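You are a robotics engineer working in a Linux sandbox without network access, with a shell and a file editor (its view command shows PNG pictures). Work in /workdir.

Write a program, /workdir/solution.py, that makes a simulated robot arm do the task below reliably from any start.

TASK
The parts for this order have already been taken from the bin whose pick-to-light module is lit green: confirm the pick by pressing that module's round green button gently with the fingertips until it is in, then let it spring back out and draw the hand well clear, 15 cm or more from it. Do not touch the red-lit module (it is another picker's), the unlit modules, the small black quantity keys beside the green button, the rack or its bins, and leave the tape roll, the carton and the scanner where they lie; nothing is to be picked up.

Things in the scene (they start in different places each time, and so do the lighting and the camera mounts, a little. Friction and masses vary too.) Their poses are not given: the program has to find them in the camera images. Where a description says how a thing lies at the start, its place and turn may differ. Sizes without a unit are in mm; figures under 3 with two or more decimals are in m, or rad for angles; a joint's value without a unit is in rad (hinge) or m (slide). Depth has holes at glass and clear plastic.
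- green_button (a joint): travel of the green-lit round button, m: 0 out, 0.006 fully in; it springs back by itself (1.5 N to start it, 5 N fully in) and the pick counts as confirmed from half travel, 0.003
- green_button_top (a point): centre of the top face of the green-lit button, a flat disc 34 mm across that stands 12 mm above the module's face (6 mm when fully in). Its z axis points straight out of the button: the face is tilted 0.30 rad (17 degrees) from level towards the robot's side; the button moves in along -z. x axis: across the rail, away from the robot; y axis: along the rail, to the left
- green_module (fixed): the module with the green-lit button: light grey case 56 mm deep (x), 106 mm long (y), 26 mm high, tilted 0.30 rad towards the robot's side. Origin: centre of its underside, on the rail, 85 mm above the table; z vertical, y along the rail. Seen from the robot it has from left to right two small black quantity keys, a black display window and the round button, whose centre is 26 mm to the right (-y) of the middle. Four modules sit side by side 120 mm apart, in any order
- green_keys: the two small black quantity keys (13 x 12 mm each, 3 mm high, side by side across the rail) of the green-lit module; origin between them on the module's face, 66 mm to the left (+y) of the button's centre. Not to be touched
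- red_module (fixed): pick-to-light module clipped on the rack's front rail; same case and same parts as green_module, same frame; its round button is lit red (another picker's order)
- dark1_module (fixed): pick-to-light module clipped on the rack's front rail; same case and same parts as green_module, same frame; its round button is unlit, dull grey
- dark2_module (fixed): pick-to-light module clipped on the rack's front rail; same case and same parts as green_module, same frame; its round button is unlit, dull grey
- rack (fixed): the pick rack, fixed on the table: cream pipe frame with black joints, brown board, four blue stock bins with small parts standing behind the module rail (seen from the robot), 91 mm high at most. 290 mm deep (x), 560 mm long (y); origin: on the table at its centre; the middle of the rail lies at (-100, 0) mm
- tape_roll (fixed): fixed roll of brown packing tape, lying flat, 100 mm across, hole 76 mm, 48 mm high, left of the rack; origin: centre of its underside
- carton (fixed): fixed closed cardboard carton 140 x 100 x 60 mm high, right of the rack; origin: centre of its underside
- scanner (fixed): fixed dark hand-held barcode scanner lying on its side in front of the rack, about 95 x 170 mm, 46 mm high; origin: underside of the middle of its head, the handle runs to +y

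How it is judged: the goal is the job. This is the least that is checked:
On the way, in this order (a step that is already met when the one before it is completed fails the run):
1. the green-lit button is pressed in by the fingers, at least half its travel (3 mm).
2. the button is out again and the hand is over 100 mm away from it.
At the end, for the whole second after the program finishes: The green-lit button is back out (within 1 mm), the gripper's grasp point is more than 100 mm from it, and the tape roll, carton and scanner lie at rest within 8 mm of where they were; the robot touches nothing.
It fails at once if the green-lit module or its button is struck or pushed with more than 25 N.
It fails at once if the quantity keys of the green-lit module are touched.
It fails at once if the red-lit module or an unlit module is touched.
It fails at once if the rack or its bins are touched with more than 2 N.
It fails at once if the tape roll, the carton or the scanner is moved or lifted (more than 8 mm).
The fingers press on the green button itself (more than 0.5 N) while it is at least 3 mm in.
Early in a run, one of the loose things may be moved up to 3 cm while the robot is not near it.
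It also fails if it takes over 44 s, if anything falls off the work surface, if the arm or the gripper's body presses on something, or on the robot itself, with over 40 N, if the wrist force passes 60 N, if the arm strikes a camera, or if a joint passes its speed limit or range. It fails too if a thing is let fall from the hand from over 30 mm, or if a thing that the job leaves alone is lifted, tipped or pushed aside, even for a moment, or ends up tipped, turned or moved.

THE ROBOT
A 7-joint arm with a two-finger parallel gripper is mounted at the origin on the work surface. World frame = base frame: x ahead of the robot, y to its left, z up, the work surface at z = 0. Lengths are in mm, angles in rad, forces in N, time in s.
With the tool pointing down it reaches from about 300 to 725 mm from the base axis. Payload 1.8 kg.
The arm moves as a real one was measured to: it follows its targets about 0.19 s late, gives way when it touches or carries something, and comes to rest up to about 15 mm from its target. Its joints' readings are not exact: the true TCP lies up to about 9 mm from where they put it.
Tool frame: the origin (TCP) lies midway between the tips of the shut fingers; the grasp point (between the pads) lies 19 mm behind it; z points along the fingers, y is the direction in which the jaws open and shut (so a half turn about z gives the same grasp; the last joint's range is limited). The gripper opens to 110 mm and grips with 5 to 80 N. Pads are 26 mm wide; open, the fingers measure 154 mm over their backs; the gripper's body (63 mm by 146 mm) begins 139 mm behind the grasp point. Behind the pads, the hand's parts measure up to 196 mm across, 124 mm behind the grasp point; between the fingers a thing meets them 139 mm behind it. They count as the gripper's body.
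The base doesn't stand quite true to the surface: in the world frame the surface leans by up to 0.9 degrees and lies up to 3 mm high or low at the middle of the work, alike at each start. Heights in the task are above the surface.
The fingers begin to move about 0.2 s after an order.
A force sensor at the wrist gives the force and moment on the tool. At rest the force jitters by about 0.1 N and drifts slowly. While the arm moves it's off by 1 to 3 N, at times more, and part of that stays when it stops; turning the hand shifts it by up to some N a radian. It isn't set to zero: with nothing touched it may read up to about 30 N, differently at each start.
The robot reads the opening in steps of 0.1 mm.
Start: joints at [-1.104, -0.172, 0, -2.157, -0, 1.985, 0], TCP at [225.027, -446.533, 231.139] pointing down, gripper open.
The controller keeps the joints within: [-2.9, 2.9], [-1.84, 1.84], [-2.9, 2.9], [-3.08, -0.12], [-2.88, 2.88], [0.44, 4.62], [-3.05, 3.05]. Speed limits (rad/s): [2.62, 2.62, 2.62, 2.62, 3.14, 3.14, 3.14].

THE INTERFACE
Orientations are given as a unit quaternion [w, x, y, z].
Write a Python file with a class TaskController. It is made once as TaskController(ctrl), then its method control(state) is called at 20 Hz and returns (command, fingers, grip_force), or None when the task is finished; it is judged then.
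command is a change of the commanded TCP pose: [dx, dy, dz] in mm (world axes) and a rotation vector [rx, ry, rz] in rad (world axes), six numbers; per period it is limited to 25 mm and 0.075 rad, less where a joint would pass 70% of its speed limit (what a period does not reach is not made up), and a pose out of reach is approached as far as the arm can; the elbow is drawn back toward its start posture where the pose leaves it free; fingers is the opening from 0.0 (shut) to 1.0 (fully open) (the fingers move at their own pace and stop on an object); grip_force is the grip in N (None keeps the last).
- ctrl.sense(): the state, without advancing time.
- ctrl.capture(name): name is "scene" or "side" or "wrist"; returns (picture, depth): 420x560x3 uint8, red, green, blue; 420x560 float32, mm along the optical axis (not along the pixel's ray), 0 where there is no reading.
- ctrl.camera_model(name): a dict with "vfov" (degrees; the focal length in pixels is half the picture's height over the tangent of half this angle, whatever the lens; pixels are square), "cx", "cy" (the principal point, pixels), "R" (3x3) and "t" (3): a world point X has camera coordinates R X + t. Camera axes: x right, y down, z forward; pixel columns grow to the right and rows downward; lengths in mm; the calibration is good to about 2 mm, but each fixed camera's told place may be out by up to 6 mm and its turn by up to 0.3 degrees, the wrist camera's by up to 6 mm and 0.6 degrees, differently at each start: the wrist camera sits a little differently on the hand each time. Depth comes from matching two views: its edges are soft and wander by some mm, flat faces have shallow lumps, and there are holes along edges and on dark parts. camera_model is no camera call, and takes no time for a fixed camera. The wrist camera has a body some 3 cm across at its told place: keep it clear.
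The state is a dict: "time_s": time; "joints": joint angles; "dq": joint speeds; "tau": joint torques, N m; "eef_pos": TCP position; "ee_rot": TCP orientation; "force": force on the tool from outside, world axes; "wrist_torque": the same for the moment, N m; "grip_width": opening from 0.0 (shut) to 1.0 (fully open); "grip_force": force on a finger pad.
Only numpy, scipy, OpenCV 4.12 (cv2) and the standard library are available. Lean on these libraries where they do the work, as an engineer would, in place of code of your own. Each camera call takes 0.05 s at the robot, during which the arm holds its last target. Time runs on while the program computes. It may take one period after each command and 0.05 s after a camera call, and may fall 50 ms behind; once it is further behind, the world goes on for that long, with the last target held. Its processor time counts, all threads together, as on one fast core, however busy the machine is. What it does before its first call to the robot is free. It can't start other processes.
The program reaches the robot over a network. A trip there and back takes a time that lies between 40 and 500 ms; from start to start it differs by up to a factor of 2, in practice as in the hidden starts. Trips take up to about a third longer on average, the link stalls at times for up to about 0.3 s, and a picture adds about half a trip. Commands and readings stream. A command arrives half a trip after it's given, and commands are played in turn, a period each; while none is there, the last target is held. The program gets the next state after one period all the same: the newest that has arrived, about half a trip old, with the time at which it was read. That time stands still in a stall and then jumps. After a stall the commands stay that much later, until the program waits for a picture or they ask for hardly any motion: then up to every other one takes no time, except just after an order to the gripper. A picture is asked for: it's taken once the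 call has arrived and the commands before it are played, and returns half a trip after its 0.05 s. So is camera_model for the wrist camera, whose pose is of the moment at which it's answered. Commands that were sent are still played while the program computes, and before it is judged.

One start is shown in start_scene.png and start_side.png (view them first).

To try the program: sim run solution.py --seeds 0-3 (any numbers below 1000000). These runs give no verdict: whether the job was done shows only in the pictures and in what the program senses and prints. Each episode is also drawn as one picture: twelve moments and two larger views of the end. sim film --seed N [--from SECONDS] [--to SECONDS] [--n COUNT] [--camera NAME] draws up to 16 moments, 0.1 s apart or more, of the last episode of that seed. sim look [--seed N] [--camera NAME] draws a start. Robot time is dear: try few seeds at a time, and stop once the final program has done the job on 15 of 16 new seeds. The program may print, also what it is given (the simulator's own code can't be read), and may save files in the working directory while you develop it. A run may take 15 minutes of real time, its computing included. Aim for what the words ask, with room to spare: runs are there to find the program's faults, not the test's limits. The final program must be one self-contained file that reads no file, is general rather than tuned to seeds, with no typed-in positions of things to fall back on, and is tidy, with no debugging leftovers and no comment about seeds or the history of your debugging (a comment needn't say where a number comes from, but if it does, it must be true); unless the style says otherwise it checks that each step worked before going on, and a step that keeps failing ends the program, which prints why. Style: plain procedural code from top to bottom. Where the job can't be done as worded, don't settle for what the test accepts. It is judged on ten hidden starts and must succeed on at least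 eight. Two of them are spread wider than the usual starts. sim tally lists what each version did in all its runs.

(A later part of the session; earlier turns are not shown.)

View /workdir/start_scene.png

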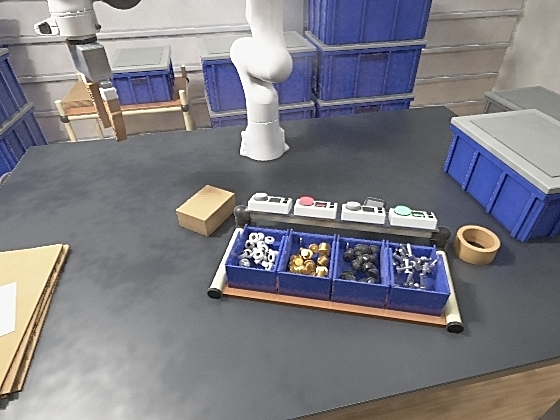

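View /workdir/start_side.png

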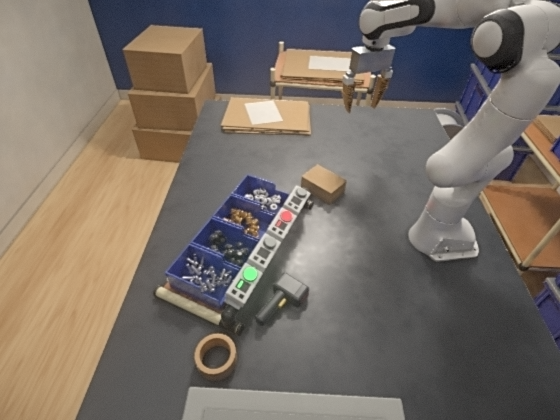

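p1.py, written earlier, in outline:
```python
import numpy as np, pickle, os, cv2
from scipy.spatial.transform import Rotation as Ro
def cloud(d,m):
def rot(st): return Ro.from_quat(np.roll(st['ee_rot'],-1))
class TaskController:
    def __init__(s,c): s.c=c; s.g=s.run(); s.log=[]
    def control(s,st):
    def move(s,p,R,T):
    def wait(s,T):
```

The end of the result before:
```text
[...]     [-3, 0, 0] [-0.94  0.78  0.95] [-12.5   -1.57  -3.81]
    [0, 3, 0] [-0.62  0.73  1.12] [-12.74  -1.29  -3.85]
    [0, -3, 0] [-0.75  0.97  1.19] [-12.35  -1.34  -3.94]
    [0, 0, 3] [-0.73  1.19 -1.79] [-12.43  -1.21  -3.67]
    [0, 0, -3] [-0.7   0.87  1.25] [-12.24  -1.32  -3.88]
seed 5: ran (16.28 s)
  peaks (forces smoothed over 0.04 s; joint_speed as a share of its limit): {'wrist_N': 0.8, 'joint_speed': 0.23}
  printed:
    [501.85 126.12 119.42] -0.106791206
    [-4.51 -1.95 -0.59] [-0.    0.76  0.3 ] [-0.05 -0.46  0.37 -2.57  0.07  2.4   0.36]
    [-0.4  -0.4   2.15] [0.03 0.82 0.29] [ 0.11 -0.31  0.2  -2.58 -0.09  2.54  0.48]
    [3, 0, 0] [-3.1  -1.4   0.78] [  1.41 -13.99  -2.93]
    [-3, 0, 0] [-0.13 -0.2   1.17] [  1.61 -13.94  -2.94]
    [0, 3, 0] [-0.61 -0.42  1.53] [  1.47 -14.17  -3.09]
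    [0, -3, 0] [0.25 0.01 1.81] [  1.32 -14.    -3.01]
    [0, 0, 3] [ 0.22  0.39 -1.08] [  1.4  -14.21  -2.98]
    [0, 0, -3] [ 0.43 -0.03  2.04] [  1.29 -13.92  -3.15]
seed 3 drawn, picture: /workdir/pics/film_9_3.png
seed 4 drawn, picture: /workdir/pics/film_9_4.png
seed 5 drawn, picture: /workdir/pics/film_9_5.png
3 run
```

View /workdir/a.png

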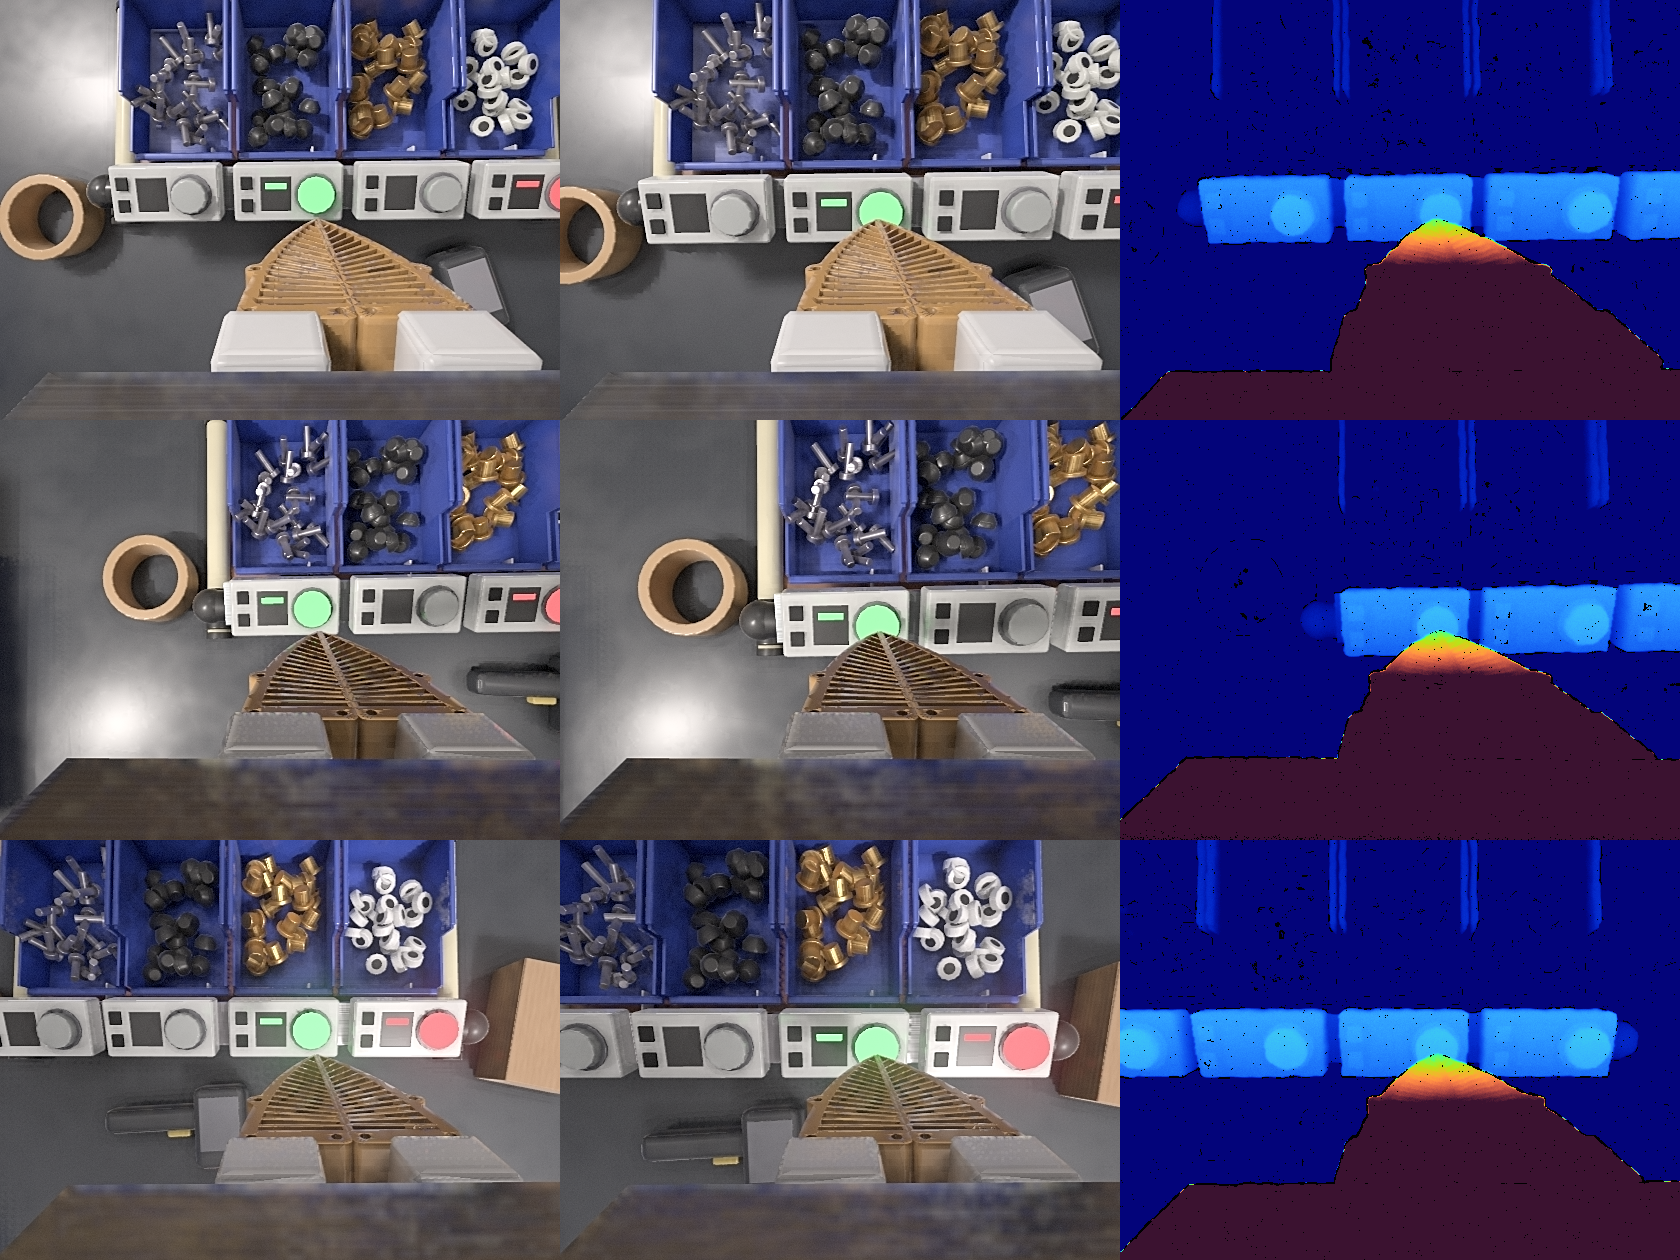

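```bash
cd /workdir; cat > v4.py <<'E'
import pickle,cv2,numpy as np
from p1 import cloud,rot
f=210/np.tan(np.radians(64.0386)/2)
T=[]
for i in range(3):
    o,log,b,yaw=pickle.load(open(f'e/s{i}.pk','rb'));t=[]
    for (im,d),m,st in o:
        P=cloud(d,m);R=rot(st).as_matrix();L=(P-st['eef_pos'])@R
        x=im.astype(int);g=(x[...,1]-np.maximum(x[...,0],x[...,2])>40)
        dt=cv2.distanceTransform(g.astype(np.uint8),cv2.DIST_L2,5);k,l=cv2.connectedComponents(g.astype(np.uint8))
        mm=l==l.flat[dt.argmax()]
        (u,v),r=cv2.minEnclosingCircle(cv2.findNonZero(mm.astype(np.uint8)))
        z=np.median(d[int(v)-5:int(v)+6,int(u)-5:int(u)+6])
        W=(np.array([(u-m['cx'])/f,(v-m['cy'])/f,1])*z-m['t'])@m['R']
        print(i,'btn',W,b,'dia',2*r*z/f,np.median(im[mm],0),'tool',(W-st['eef_pos'])@R)
        fm=(d>0)&(L[...,2]<15)&(L[...,2]>-70)&(abs(L[...,0])<40)
        for z0 in (-50,-30,-20,-10,-5,0,4):
            q=L[fm&(abs(L[...,2]-z0)<2)]
            if len(q):print('   ',z0,len(q),np.percentile(q[:,0],[10,50,90]),np.percentile(q[:,1],[2,50,98]))
        vv,uu=np.nonzero(fm);s=vv<=vv.min()+2;print('   apex',vv.min(),uu[s].mean(),np.median(L[vv[s],uu[s]],0))
        c=cv2.resize(im[170:250,280:360],None,fx=6,fy=6,interpolation=0)
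        for X in ([13,0,0],[0,0,0]):
            q=m['R']@(R@X+st['eef_pos'])+m['t'];p=q[:2]/q[2]*f+[m['cx'],m['cy']]
            cv2.circle(c,tuple(((p-[280,170]+.5)*6).astype(int).tolist()),3,(255,0,0),-1)
        cs,_=cv2.findContours(cv2.resize(fm[170:250,280:360].astype(np.uint8),None,fx=6,fy=6,interpolation=0),0,1);cv2.drawContours(c,cs,-1,(0,0,255))
        t.append(c)
    T.append(np.vstack(t))
cv2.imwrite('a.png',np.hstack(T)[...,::-1])
for i in range(6):
    o=pickle.load(open(f'd/s{i}.pk','rb'));(im,d),m=o['wrist'];st=o['st']
    L=(cloud(d,m)-st['eef_pos'])@rot(st).as_matrix()
    for sg in (1,-1):
        q=L[(d>0)&(L[...,2]<15)&(L[...,2]>-15)&(L[...,1]*sg>0)];print(i,np.percentile(q,[1,99],axis=0).T.ravel())
E
python3 v4.py
```

View /workdir/a.png

```text
0 btn [534.45  50.11 129.21] [531.11  59.02 123.53] dia 35.51744368636285 [165. 255. 181.] tool [11.67  8.17 86.45]
    -50 242 [11.1  12.2  12.89] [-24.     1.05  27.89]
    -30 118 [ 9.99 11.92 12.81] [-46.59  -2.02  21.1 ]
    -20 98 [ 9.95 12.   12.78] [-22.3   -1.1   29.05]
    -10 42 [ 9.87 11.85 12.67] [-12.91   0.31  22.25]
    -5 19 [ 1.   10.43 12.64] [-24.91  -1.17  25.53]
    0 8 [ 2.38  5.79 10.64] [-13.16   9.89  25.85]
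    4 8 [-3.2   7.21  9.16] [-23.75   0.12  32.58]
   apex 219 316.3 [12.03 -0.8  -5.04]
0 btn [534.89  52.11 129.18] [531.11  59.02 123.53] dia 35.30388546820871 [166. 255. 182.] tool [ 6.27  7.02 38.04]
    -50 238 [11.32 12.3  12.97] [-25.26   0.48  26.53]
    -30 118 [10.67 11.97 12.78] [-20.48  -1.59  28.98]
    -20 83 [10.07 11.9  12.76] [-23.14  -1.24  25.84]
    -10 47 [10.23 11.93 12.81] [-11.32  -0.48  18.39]
    -5 19 [-7.06 11.38 12.74] [-6.33  3.28 77.04]
    0 7 [-6.72 10.51 10.96] [-14.85   1.88  68.21]
    4 12 [-7.06  8.98 10.7 ] [-6.51  2.2  48.88]
   apex 219 316.44736842105266 [11.91 -0.78 -4.  ]
1 btn [511.52 118.55 125.89] [501.85 126.12 119.42] dia 35.34169828324532 [174. 255. 188.] tool [17.48  4.49 87.3 ]
    -50 227 [15.67 16.41 17.16] [-23.65  -0.49  30.24]
    -30 134 [15.1  16.21 17.23] [-16.63   3.26  24.99]
    -20 76 [14.69 15.97 17.17] [-25.1    0.87  29.25]
    -10 36 [13.85 16.19 17.45] [-23.12   0.12  13.3 ]
    -5 33 [14.28 16.32 17.35] [-5.58  1.56 22.7 ]
    0 13 [ 3.25 13.53 16.81] [-14.57   5.21  81.58]
    4 10 [ 5.52 12.37 15.2 ] [-11.67   1.94  86.73]
   apex 211 319.41379310344826 [16.68  1.32 -2.86]
1 btn [511.31 120.45 126.15] [501.85 126.12 119.42] dia 35.242151387580236 [172. 255. 187.] tool [11.82  4.39 38.45]
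    -50 224 [15.74 16.39 17.2 ] [-23.35   0.85  32.52]
    -30 139 [15.38 16.4  17.18] [-16.36   0.56  25.89]
    -20 84 [14.48 16.27 17.3 ] [-16.75   1.76  48.51]
    -10 39 [11.47 16.35 17.36] [-20.52   1.08  29.67]
    -5 42 [14.63 16.33 17.01] [-12.45   0.47  23.49]
    0 12 [13.57 16.15 16.76] [-11.62   1.57  13.99]
    4 16 [ 5.44 14.59 16.08] [-11.07   5.57  35.67]
   apex 211 319.7435897435897 [16.35  1.62 -0.81]
2 btn [568.88 -49.85 123.83] [563.12 -42.9  114.63] dia 34.758512019189624 [182. 255. 200.] tool [16.67  2.86 84.38]
    -50 258 [12.88 13.57 14.28] [-25.97  -1.97  31.67]
    -30 119 [12.36 13.46 14.31] [-24.04  -0.61  27.46]
    -20 87 [11.43 13.39 14.22] [-24.38  -0.84  24.65]
    -10 62 [11.91 13.46 14.22] [-24.     0.57  31.75]
    -5 46 [ 7.93 13.34 14.1 ] [-48.27  -1.14  28.84]
    0 20 [10.38 13.42 14.11] [-36.28  -1.67  10.87]
    4 9 [-0.51 11.77 13.46] [-23.04  -0.33  33.38]
   apex 215 317.02272727272725 [13.62 -0.24 -1.19]
2 btn [569.43 -48.02 123.76] [563.12 -42.9  114.63] dia 35.2229352773163 [179. 255. 197.] tool [11.4   2.56 35.35]
    -50 254 [12.7  13.52 14.33] [-27.66   0.07  31.98]
    -30 124 [12.37 13.5  14.3 ] [-25.89  -1.64  30.96]
    -20 90 [12.17 13.27 14.17] [-15.06   0.72  29.11]
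    -10 75 [12.16 13.37 14.18] [-12.49   1.49  31.76]
    -5 45 [11.76 13.39 14.31] [-12.47   0.13  15.36]
    0 31 [10.6  13.31 14.18] [-12.79  -2.19  46.68]
    4 14 [ 6.36 12.24 13.6 ] [-17.63   2.08  18.16]
   apex 214 316.6666666666667 [13.67  0.23  1.56]
0 [-104.75   12.39   53.9   120.53  -14.84   13.47]
0 [ -88.4    12.29 -168.36  -54.93  -14.91   10.56]
1 [-111.46    7.88   11.36  106.29  -14.88   13.68]
1 [ -97.64    7.87 -208.4   -53.77  -14.94   14.07]
2 [-97.84   9.55  55.07 137.92 -14.94  11.34]
2 [ -67.77    9.54 -182.85  -53.82  -14.85   13.18]
3 [-75.6   10.02  49.94 103.19 -14.92  12.89]
3 [-101.37   10.05 -134.93  -59.63  -14.94   11.55]
4 [-73.54  16.84  35.91  93.43 -14.93  13.05]
4 [ -79.7    17.79 -218.52  -32.98  -14.74   13.06]
5 [-60.68  14.9   51.15 131.25 -14.77  13.22]
5 [-75.12  14.21 -89.41 -54.66 -14.88  14.67]
```

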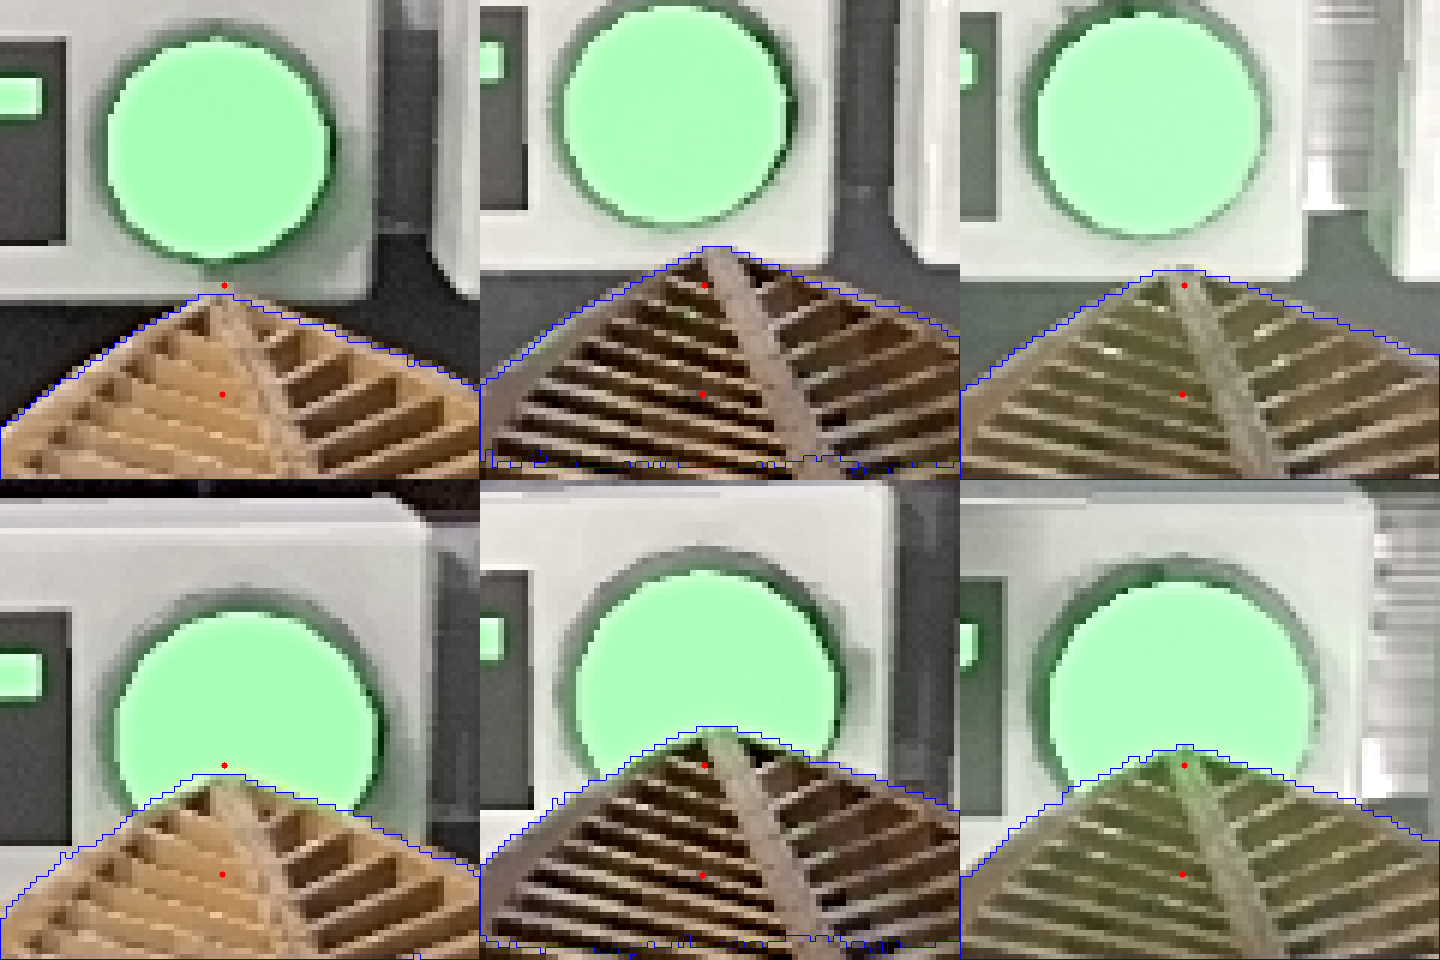

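```bash
cd /workdir; cat > solution.py <<'E'
"""Confirm a pick: press the green-lit pick-to-light button, release it and draw clear.

Lengths are in mm, angles in rad, forces in N, times in s. Functions that move the arm
are generators that yield one command per period; job() at the bottom is the whole sequence.
"""
from types import SimpleNamespace

import cv2
import numpy as np
from scipy.spatial.transform import Rotation

PERIOD = 0.05
HOLD = np.zeros(6)
TRIES = 3
GRIP_FORCE = 30.0
PAD_HALF_WIDTH = 13.0
SEARCH_RADIUS = 850.0       # from the base axis

TILT = 0.30                 # of the button's face, towards the robot
BUTTON_DIAMETER = 34.0
BUTTON_HEIGHT = 85.0 + (26.0 + 12.0) * np.cos(TILT)
BUTTON_TRAVEL = 6.0

FAR_GAP = 100.0             # fingertips to button: first wrist picture
NEAR_GAP = 45.0             # aiming; over half of the button's rim is still in view
CREEP_GAP = 12.0            # slow from here on
CLEAR_GAP = 220.0           # at the end
MIN_CLEAR_GAP = 170.0
AIM_TOLERANCE = 4.0

APPROACH_SPEED = 15.0
CREEP_SPEED = 5.0
PRESS_FORCE = 7.5           # the button is fully in at 5 N


class Failure(Exception):
    """A step did not work; the message says why."""


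# ---------------------------------------------------------------- seeing

def look(ctrl, camera):
    """Take a picture and work out every pixel's ray and world point."""
    picture, depth = ctrl.capture(camera)
    model = ctrl.camera_model(camera)
    focal = depth.shape[0] / 2 / np.tan(np.radians(model["vfov"]) / 2)
    row, col = np.indices(depth.shape)
    rays = np.dstack([(col - model["cx"]) / focal, (row - model["cy"]) / focal,
                      np.ones(depth.shape)]) @ model["R"]
    eye = -model["R"].T @ model["t"]
    return SimpleNamespace(picture=picture.astype(np.float32), depth=depth, focal=focal,
                           eye=eye, rays=rays, points=eye + rays * depth[..., None])


def green_patch(view):
    """Mask of the greenest broad patch at the buttons' height, or None."""
    band = ((view.depth > 0) & (np.abs(view.points[..., 2] - BUTTON_HEIGHT) < 30)
            & (np.hypot(view.points[..., 0], view.points[..., 1]) < SEARCH_RADIUS))
    if not band.any():
        return None
    red, green, blue = cv2.split(view.picture)
    # Opening with a 12 mm disc removes the thin green bar in the module's display.
    size = max(3, int(12 * view.focal / np.median(view.depth[band])) | 1)
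    disc = cv2.getStructuringElement(cv2.MORPH_ELLIPSE, (size, size))
    glow = cv2.morphologyEx((green - (red + blue) / 2) * (green > red) * (green > blue)
                            * (green / 255) ** 2, cv2.MORPH_OPEN, disc)
    peak = np.argmax(glow * band)
    if not band.flat[peak] or glow.flat[peak] < 12:
        return None
    _, labels = cv2.connectedComponents((glow > 0.6 * glow.flat[peak]).astype(np.uint8))
    return labels == labels.flat[peak]


def button_frame(view, near):
    """The button's axes (z out of it, y along the rail), from the row of modules around it."""
    offset = view.points - near
    not_blue = view.picture[..., 2] < view.picture[..., 0] + 30
    row = ((view.depth > 0) & not_blue & (np.abs(offset[..., 2] + 5) < 15)
           & (np.hypot(offset[..., 0], offset[..., 1]) < 200))
    dx, dy = cv2.fitLine(offset[row][:, :2].astype(np.float32), cv2.DIST_L2, 0, 0.01, 0.01)[:2, 0]
    return Rotation.from_euler("ZY", [np.arctan2(-dx * np.sign(dy), abs(dy)), -TILT])


def find_button(view, frame=None):
    """(centre of the top face, axes) of the green button, or None if no such disc is seen."""
    patch = green_patch(view)
    if patch is None:
        return None
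    points = view.points[patch & (view.depth > 0)]
    if frame is None:
        frame = button_frame(view, np.median(points, axis=0))
    # Depth gives only the plane of the face; the outline comes from the sharper colour picture.
    level = np.median(frame.apply(points - view.eye, inverse=True)[:, 2])
    rays = frame.apply(view.rays[patch], inverse=True)
    (x, y), radius = cv2.minEnclosingCircle((rays[:, :2] * level / rays[:, 2:]).astype(np.float32))
    pixel = np.median(view.depth[patch]) / view.focal
    if abs(2 * radius - BUTTON_DIAMETER) > 2 + 4 * pixel:
        return None
    return view.eye + frame.apply([x, y, level]), frame


def find_tip_offset(view, state):
    """Where the wrist camera sees the shut fingertips, in the tool frame, or None.

    This is the camera's mounting error across the fingers; it shifts the button alike.
    """
    local = (view.points - state["eef_pos"]) @ orientation(state).as_matrix()
    x, y, z = np.moveaxis(local, 2, 0)
    face = ((view.depth > 0) & (np.abs(x - PAD_HALF_WIDTH) < 12) & (np.abs(y) < 25)
            & (z > -50) & (z < 12))
    face = cv2.morphologyEx(face.astype(np.uint8), cv2.MORPH_OPEN, np.ones((3, 3))) > 0
    if face.sum() < 200:
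        return None
    apex = face.copy()
    apex[np.nonzero(face)[0].min() + 3:] = False
    return np.array([np.median(x[face]) - PAD_HALF_WIDTH, np.median(y[apex]), 0.0])


def survey(robot):
    """Rough place and axes of the green button, from the fixed cameras."""
    for camera in ("side", "side", "scene") * TRIES:
        found = find_button(look(robot.ctrl, camera))
        if found is not None:
            return found
    raise Failure("the fixed cameras show no green-lit button")


def sight(robot, frame):
    """The TCP reading at which the fingertips meet the button's centre. The arm must be at rest."""
    for _ in range(TRIES):
        view = look(robot.ctrl, "wrist")
        robot.state = robot.ctrl.sense()
        found = find_button(view, frame)
        tip_offset = find_tip_offset(view, robot.state)
        if found is not None and tip_offset is not None:
            return found[0] - orientation(robot.state).apply(tip_offset)
    raise Failure("the wrist camera does not show both the green button and the fingertips")


# ---------------------------------------------------------------- moving

def orientation(state):
    return Rotation.from_quat(np.roll(state["ee_rot"], -1))


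def tip_from(robot, button, frame):
    """The fingertips in the button's frame: x and y are the miss, z is the gap."""
    return frame.apply(robot.state["eef_pos"] - button, inverse=True)


def wait(robot, seconds):
    """Hold the target; returns the mean wrist force meanwhile."""
    forces = []
    end = robot.state["time_s"] + seconds
    while robot.state["time_s"] < end:
        yield HOLD
        forces.append(robot.state["force"])
    return np.mean(forces, axis=0)


def settle(robot):
    """Wait until the commands under way have been played and the arm is at rest."""
    yield from wait(robot, 0.4)
    for _ in range(10):
        before = np.array(robot.state["eef_pos"])
        yield from wait(robot, 0.2)
        if np.linalg.norm(robot.state["eef_pos"] - before) < 0.25:
            return


def move(robot, position, frame):
    """Go smoothly along a straight line, ending with the fingers square to the button's face."""
    turn = frame * Rotation.from_euler("x", np.pi) * orientation(robot.state).inv()
    change = np.r_[position - robot.state["eef_pos"], turn.as_rotvec()]
    seconds = 0.5 + max(np.linalg.norm(change[:3]) / 220, turn.magnitude() / 0.6)
    progress = (1 - np.cos(np.linspace(0, np.pi, int(seconds / PERIOD) + 1))) / 2
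    for share in np.diff(progress):
        yield share * change
    yield from settle(robot)


# ---------------------------------------------------------------- the job

def aim(robot, button, frame):
    """Bring the fingertips onto the button's axis; returns the button as seen from there."""
    for _ in range(TRIES + 1):
        yield from move(robot, button + frame.apply([0, 0, NEAR_GAP]), frame)
        button = sight(robot, frame)
        if np.linalg.norm(tip_from(robot, button, frame)[:2]) < AIM_TOLERANCE:
            return button
    raise Failure("the fingertips do not come onto the button's axis")


def advance(robot, button, frame, speed, end_gap, free_force):
    """Feed in along the button's axis until end_gap is reached or the press force is felt."""
    normal = frame.apply([0, 0, 1])
    feed_left = tip_from(robot, button, frame)[2] - end_gap + 20
    last_time = None
    while feed_left > 0:
        x, y, gap = tip_from(robot, button, frame)
        if gap < end_gap or (robot.state["force"] - free_force) @ normal > PRESS_FORCE:
            return
        if robot.state["time_s"] == last_time:      # the link is stalled: do not push blind
            yield HOLD
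            continue
        last_time = robot.state["time_s"]
        feed_left -= speed * PERIOD
        yield np.r_[-PERIOD * frame.apply([x, y, speed]), 0, 0, 0]


def press(robot, button, frame):
    """Push the button to its stop; True if both the force and the depth say that it is in."""
    free_force = yield from wait(robot, 0.2)
    yield from advance(robot, button, frame, APPROACH_SPEED, CREEP_GAP + 4, free_force)
    yield from settle(robot)
    free_force = yield from wait(robot, 0.2)
    yield from advance(robot, button, frame, CREEP_SPEED, -BUTTON_TRAVEL - 10, free_force)
    yield from wait(robot, 0.4)
    held_force = yield from wait(robot, 0.3)
    push = frame.apply(held_force - free_force, inverse=True)[2]
    x, y, gap = tip_from(robot, button, frame)
    print(f"pressed with {push:.1f} N, {-gap:.1f} mm deep, {np.hypot(x, y):.1f} mm off centre")
    return push > 5.5 and gap < 0


def job(robot):
    # Find the button from afar and bring the shut fingers over it.
    button, frame = survey(robot)
    normal = frame.apply([0, 0, 1])
    yield from move(robot, button + FAR_GAP * normal, frame)
    if robot.state["grip_width"] > 0.05:
        raise Failure("the fingers did not shut")
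    button = sight(robot, frame)

    # Press it and let go.
    for _ in range(TRIES):
        button = yield from aim(robot, button, frame)
        pressed = yield from press(robot, button, frame)
        yield from move(robot, button + NEAR_GAP * normal, frame)
        if pressed:
            break
    sunk = (button - sight(robot, frame)) @ normal
    print("sunk", sunk)

    # Draw the hand clear.
    yield from move(robot, button + [0, 0, CLEAR_GAP], frame)
    print(np.linalg.norm(tip_from(robot, button, frame)))


class TaskController:
    def __init__(self, ctrl):
        self.robot = SimpleNamespace(ctrl=ctrl, state=None)
        self.commands = job(self.robot)

    def control(self, state):
        self.robot.state = state
        try:
            return next(self.commands), 0.0, GRIP_FORCE
        except StopIteration:
            return None
        except Failure as failure:
            print("stopped:", failure)
            return None
E
cat > tail.py <<'E'

import pickle, os
_T=TaskController; _look=look; _pics=[]; _press=press; _fb=find_button; _ft=find_tip_offset
np.set_printoptions(precision=1,suppress=True)
def look(c,n):
    v=_look(c,n); _pics.append((n,v.picture.astype(np.uint8),v.depth,v.eye,v.rays[::419,::559])); return v
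def find_button(v,f=None):
    r=_fb(v,f); print('  btn',None if r is None else (r[0],round(r[1].as_euler('ZYX')[0],3))); return r
def find_tip_offset(v,s):
    r=_ft(v,s); print('  tip',r); return r
_info={}
def press(robot,b,f):
    _info.update(b=b,f=f.as_matrix(),t0=robot.state['time_s'])
    r=yield from _press(robot,b,f)
    _info['t1']=robot.state['time_s']; _info['pic']=robot.ctrl.capture('wrist')
    return r
class TaskController(_T):
    log=[]
    def control(s,st):
        r=_T.control(s,st)
        if r is None:
            name='%d'%abs(int(s.log[0][0]['force'][0]*1e4)) if s.log else 'x'; print('log',name)
            pickle.dump((s.log,_pics,_info),open('logs/%s.pk'%name,'wb'))
        else: s.log.append((st,r[0]))
        return r
E
cat > plot.py <<'E'
import pickle,glob,cv2,numpy as np
T=[]
for fn in sorted(glob.glob('logs/*.pk')):
    log,pics,I=pickle.load(open(fn,'rb'))
    t=np.array([s['time_s'] for s,c in log]);p=(np.array([s['eef_pos'] for s,c in log])-I['b'])@I['f'];F=np.array([s['force'] for s,c in log])@I['f']
    m=(t>I['t0'])&(t<I['t1']+1.8);F=F[m]-F[m][0];p=p[m];t=t[m]-I['t0']
    im=np.full((300,1200,3),255,np.uint8)
    def L(x,y,c): cv2.polylines(im,[np.c_[x,y].astype(np.int32)],False,c)
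    for k in range(-5,16,5):L([0,1200],[220-k*14]*2,(200,200,200))
    for k in range(-20,16,5):L([1000+k*14]*2,[0,300],(0,0,0) if k==0 else (200,200,200))
    for j,c in enumerate([(0,0,255),(0,160,0),(255,0,0)]):L(t*55,220-F[:,j]*14,c)
    for j,c in enumerate([(255,0,255),(0,200,200),(0,0,0)]):L(t*55,220-p[:,j]*10,c)
    k=p[:,2]<20;L(1000-p[k,2]*14,220-F[k,2]*14,(255,0,0))
    cv2.putText(im,fn,(5,15),0,.5,(0,0,0))
    T.append(np.hstack([im,cv2.resize(I['pic'][0][170:270,255:375,::-1],None,fx=3,fy=3)]))
cv2.imwrite('a.png',np.vstack(T))
E
mkdir -p logs; cat solution.py tail.py > dev.py; sim run dev.py --seeds 0-3; python3 plot.py
```

View /workdir/a.png

```text
seed 0: ran (11.13 s)
  peaks (forces smoothed over 0.04 s; joint_speed as a share of its limit): {'wrist_N': 0.82, 'joint_speed': 0.17}
  printed:
      btn (array([540.7, -11.4, 117.6]), np.float64(-0.209))
      btn (array([543.9, -21.7, 127.5]), np.float64(-0.209))
      tip [-4.3  1.4  0. ]
      btn (array([549.6, -18.7, 129.3]), np.float64(-0.209))
      tip [-4.2  0.7  0. ]
      btn None
      tip [-4.1  0.7  0. ]
      btn None
      tip [-4.2  0.5  0. ]
      btn None
      tip [-4.3  0.9  0. ]
    stopped: the wrist camera does not show both the green button and the fingertips
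    log 57674
seed 1: ran (10.25 s)
  peaks (forces smoothed over 0.04 s; joint_speed as a share of its limit): {'wrist_N': 0.8, 'joint_speed': 0.17}
  printed:
      btn (array([ 491.2, -138.2,  117.8]), np.float64(-0.164))
      btn (array([ 493.1, -142.9,  124.7]), np.float64(-0.164))
      tip [-3.6 -4.9  0. ]
      btn (array([ 496.4, -140.3,  125.7]), np.float64(-0.164))
      tip [-3.7 -4.5  0. ]
      btn None
      tip [-3.7 -4.8  0. ]
      btn None
      tip [-3.7 -4.6  0. ]
      btn None
      tip [-3.7 -4.7  0. ]
    stopped: the wrist camera does not show both the green button and the fingertips
    log 16954
seed 2: ran (10.68 s)
  peaks (forces smoothed over 0.04 s; joint_speed as a share of its limit): {'wrist_N': 0.69, 'joint_speed': 0.19}
  printed:
      btn (array([508.5,  -7.8, 115. ]), np.float64(-0.077))
      btn (array([498. , -20.5, 124.3]), np.float64(-0.077))
      tip [-5.6 -0.1  0. ]
      btn (array([504.2, -16.6, 125.9]), np.float64(-0.077))
      tip [-5.7  1.2  0. ]
      btn None
      tip [-5.6  1.3  0. ]
      btn None
      tip [-5.6  0.   0. ]
      btn None
      tip [-5.5  0.3  0. ]
    stopped: the wrist camera does not show both the green button and the fingertips
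    log 4302
seed 3: ran (11.5 s)
  peaks (forces smoothed over 0.04 s; joint_speed as a share of its limit): {'wrist_N': 0.81, 'joint_speed': 0.19}
  printed:
      btn (array([529.8,  55.8, 121.4]), np.float64(-0.089))
      btn (array([534.5,  50. , 128.6]), np.float64(-0.089))
      tip [-1.  -0.8  0. ]
      btn None
      tip [-0.9 -0.6  0. ]
      btn (array([540.8,  54. , 130.7]), np.float64(-0.089))
      tip [-0.9 -0.9  0. ]
      btn None
      tip [-0.9 -0.2  0. ]
      btn None
      tip [-0.9 -0.1  0. ]
      btn None
      tip [-0.9 -0.1  0. ]
    stopped: the wrist camera does not show both the green button and the fingertips
    log 52590
seed 0 drawn, picture: /workdir/pics/film_13_0.png
seed 1 drawn, picture: /workdir/pics/film_13_1.png
seed 2 drawn, picture: /workdir/pics/film_13_2.png
seed 3 drawn, picture: /workdir/pics/film_13_3.png
4 run
Traceback (most recent call last):
  File "/workdir/plot.py", line 5, in <module>
    t=np.array([s['time_s'] for s,c in log]);p=(np.array([s['eef_pos'] for s,c in log])-I['b'])@I['f'];F=np.array([s['force'] for s,c in log])@I['f']
                                                                                        ~^^^^^
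KeyError: 'b'
```

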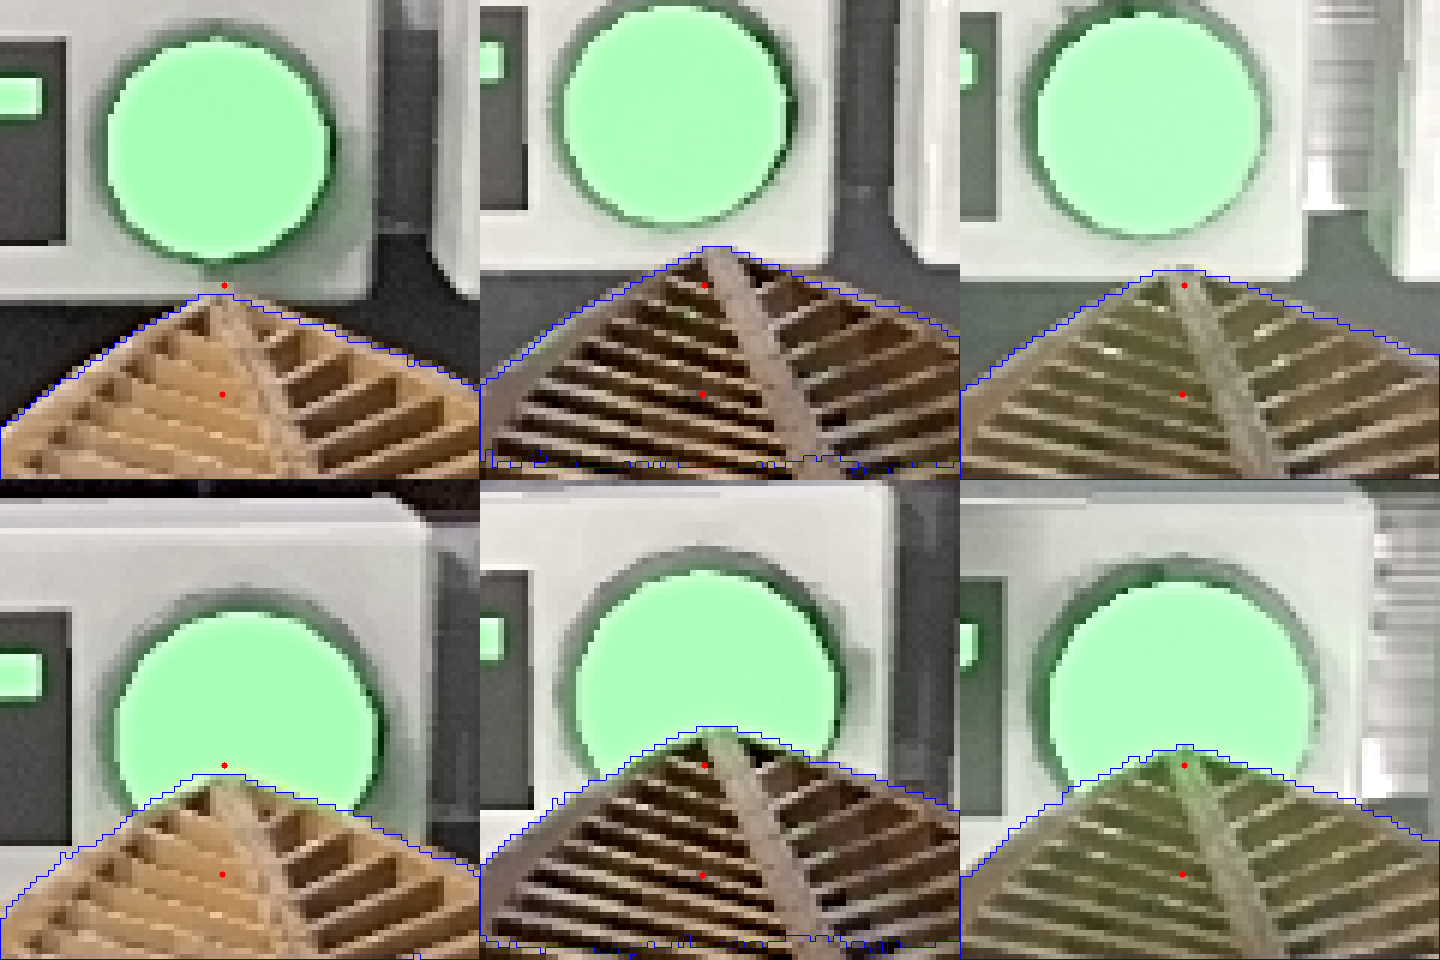

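```bash
cd /workdir; cat > v5.py <<'E'
import pickle,glob,cv2,numpy as np,solution as S
from types import SimpleNamespace as N
def mk(p):
    n,im,d,eye,r=p;v,u=np.indices(d.shape)
    rays=r[0,0]+(r[1,0]-r[0,0])*v[...,None]/419+(r[0,1]-r[0,0])*u[...,None]/559
    return N(picture=im.astype(np.float32),depth=d,eye=eye,rays=rays,points=eye+rays*d[...,None],focal=419/np.linalg.norm(r[1,0]-r[0,0]))
if __name__=='__main__':
  T=[]
  for fn in sorted(glob.glob('logs/*.pk')):
    log,pics,I=pickle.load(open(fn,'rb'));t=[]
    for p in (pics[1],pics[2],pics[-1]):
        v=mk(p);m=S.green_patch(v)
        c=cv2.resize(p[1][165:255,270:370],None,fx=4,fy=4,interpolation=0)
        cs,_=cv2.findContours(cv2.resize(m[165:255,270:370].astype(np.uint8),None,fx=4,fy=4,interpolation=0),0,1);cv2.drawContours(c,cs,-1,(0,0,255));t.append(c)
    T.append(np.vstack(t))
  cv2.imwrite('a.png',np.hstack(T)[...,::-1])
E
python3 v5.py
```

View /workdir/a.png

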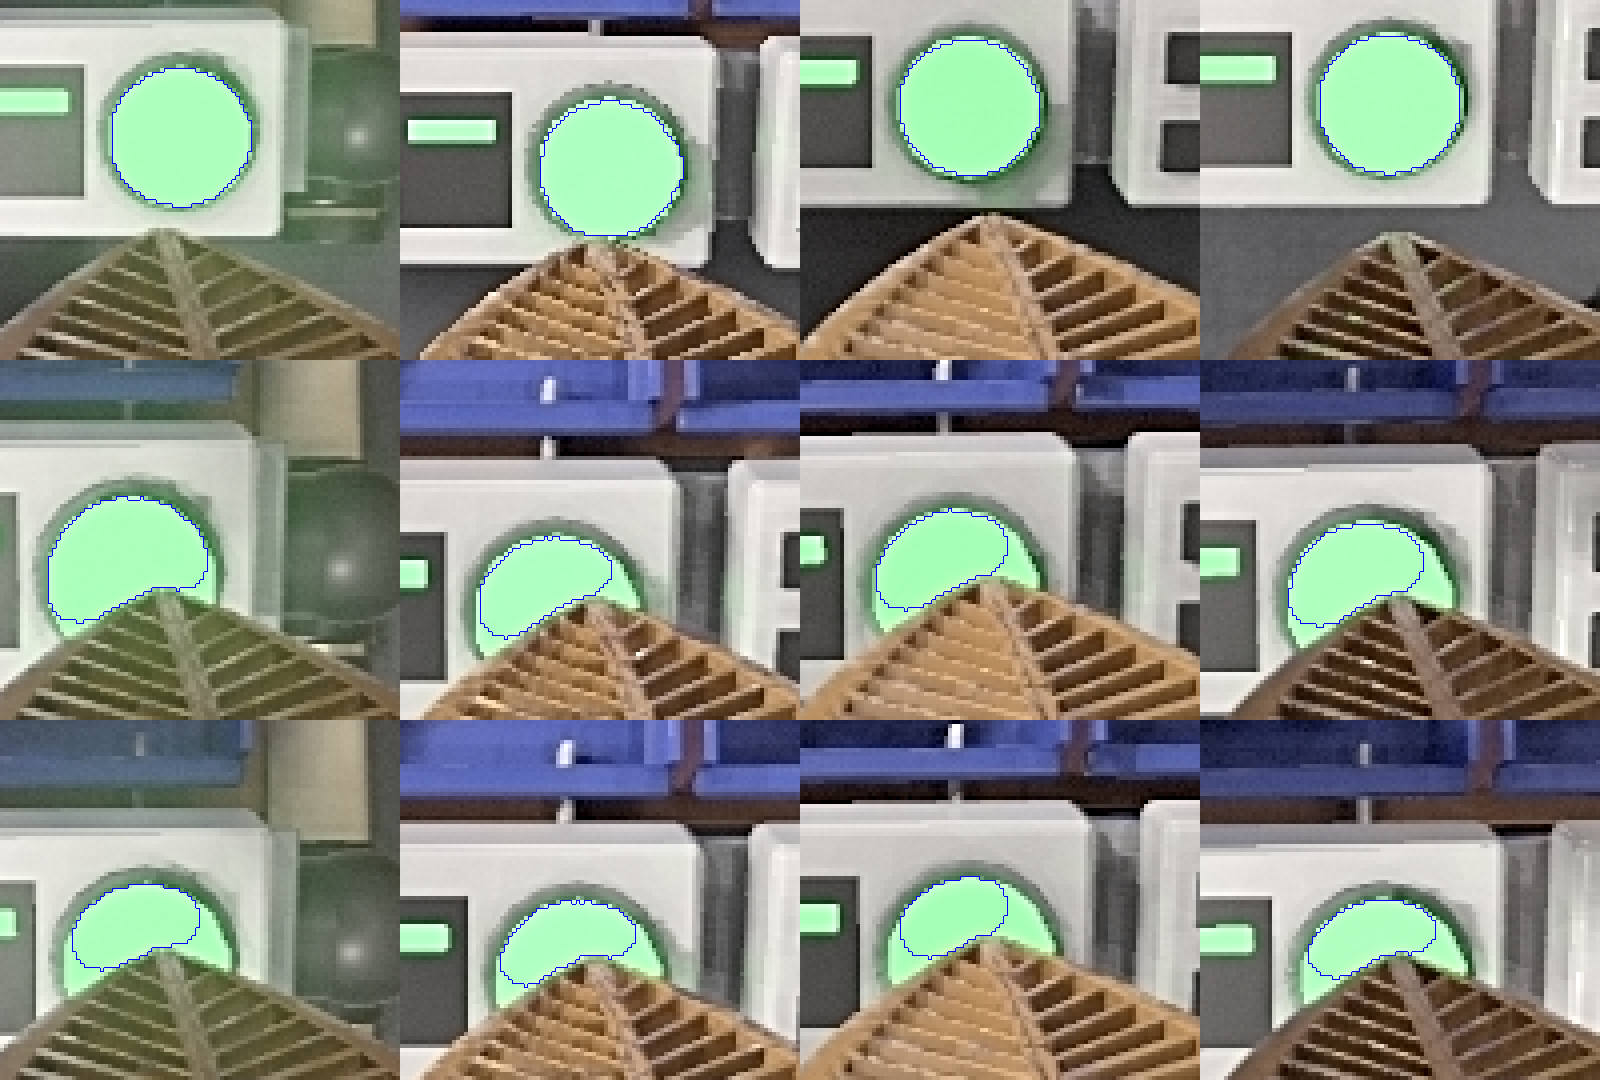

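```bash
cd /workdir; python3 - <<'E'
s=open('solution.py').read()
a=s.index("    # Opening with a 12");b=s.index("    return labels ==")
s=s[:a]+'''    glow = (green - (red + blue) / 2) * (green > np.maximum(red, blue)) * (green / 255) ** 2
    # Opening with a 12 mm disc removes the thin green bar in the module's display.
    size = max(3, int(12 * view.focal / np.median(view.depth[band])) | 1)
    disc = cv2.getStructuringElement(cv2.MORPH_ELLIPSE, (size, size))
    broad = cv2.morphologyEx(glow, cv2.MORPH_OPEN, disc) * band
    peak = np.argmax(broad)
    if broad.flat[peak] < 12:
        return None
    _, labels = cv2.connectedComponents((glow > 0.6 * broad.flat[peak]).astype(np.uint8),
                                        connectivity=4)
'''+s[b:]
s=s.replace("FAR_GAP = 100.0 ","FAR_GAP = 120.0 ").replace("NEAR_GAP = 45.0","NEAR_GAP = 65.0").replace("APPROACH_SPEED = 15.0","APPROACH_SPEED = 18.0")
open('solution.py','w').write(s)
E
cat > v6.py <<'E'
from v5 import *
np.set_printoptions(precision=1,suppress=True)
_m=cv2.minEnclosingCircle
def mec(p):
    r=_m(p);print('dia %.1f'%(2*r[1]),end=' ');return r
cv2.minEnclosingCircle=mec
for fn in sorted(glob.glob('logs/*.pk')):
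    log,pics,I=pickle.load(open(fn,'rb'));f=None
    for p in pics:
        r=S.find_button(mk(p),f);print(p[0],r and r[0]);f=r[1] if r else f
for i in range(6):
    o=pickle.load(open(f'd/s{i}.pk','rb'))
    for n in('side','scene'):
        r=S.find_button(S.look(N(capture=lambda n:o[n][0],camera_model=lambda n:o[n][1]),n));print(i,n,r and (r[0],r[1].as_euler('ZYX')[0]))
E
python3 v6.py
```

```text
dia 41.0 side [ 492.8 -139.   118.1]
dia 34.7 wrist [ 493.1 -142.8  124.6]
dia 34.0 wrist [ 494.6 -141.   125.2]
dia 33.8 wrist [ 495.  -140.8  125.2]
dia 34.4 wrist [ 494.8 -141.1  125.1]
dia 34.4 wrist [ 494.8 -141.1  125.2]
dia 38.3 side [508.5  -7.8 115. ]
dia 34.1 wrist [498.  -20.6 124.3]
dia 33.8 wrist [499.2 -18.2 124.4]
dia 33.7 wrist [499.7 -18.1 124.3]
dia 33.8 wrist [499.6 -18.1 124.2]
dia 33.8 wrist [499.6 -18.1 124.4]
dia 39.2 side [528.9  56.  121.1]
dia 34.3 wrist [534.6  49.9 128.6]
dia 33.5 wrist [535.4  52.1 129.1]
dia 33.6 wrist [535.5  52.2 129.1]
dia 33.8 wrist [535.5  52.3 129. ]
dia 33.6 wrist [535.9  52.3 129. ]
dia 33.6 wrist [535.9  52.3 129.2]
dia 36.5 side [540.4 -11.4 117.5]
dia 34.1 wrist [543.8 -21.6 127.5]
dia 33.9 wrist [544.8 -20.5 127.9]
dia 33.4 wrist [545.7 -20.4 127.9]
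dia 33.7 wrist [545.7 -20.9 127.9]
dia 33.6 wrist [546.1 -21.  128. ]
dia 39.2 0 side (array([528.9,  56.7, 121.8]), np.float64(-0.08587653934955597))
dia 59.5 0 scene None
dia 38.3 1 side (array([508.8,  -9.4, 113.7]), np.float64(-0.07568927109241486))
dia 56.6 1 scene None
dia 36.6 2 side (array([540.5, -12.1, 116.8]), np.float64(-0.2083030492067337))
dia 53.5 2 scene None
dia 43.1 3 side (array([ 492.9, -139. ,  117.2]), np.float64(-0.16518041491508487))
dia 58.1 3 scene None
dia 37.5 4 side (array([502.3, 125.1, 117.7]), np.float64(-0.08498628437519071))
dia 52.7 4 scene None
dia 39.5 5 side (array([563.3, -46.3, 112.6]), np.float64(-0.4188169836997986))
5 scene None
```

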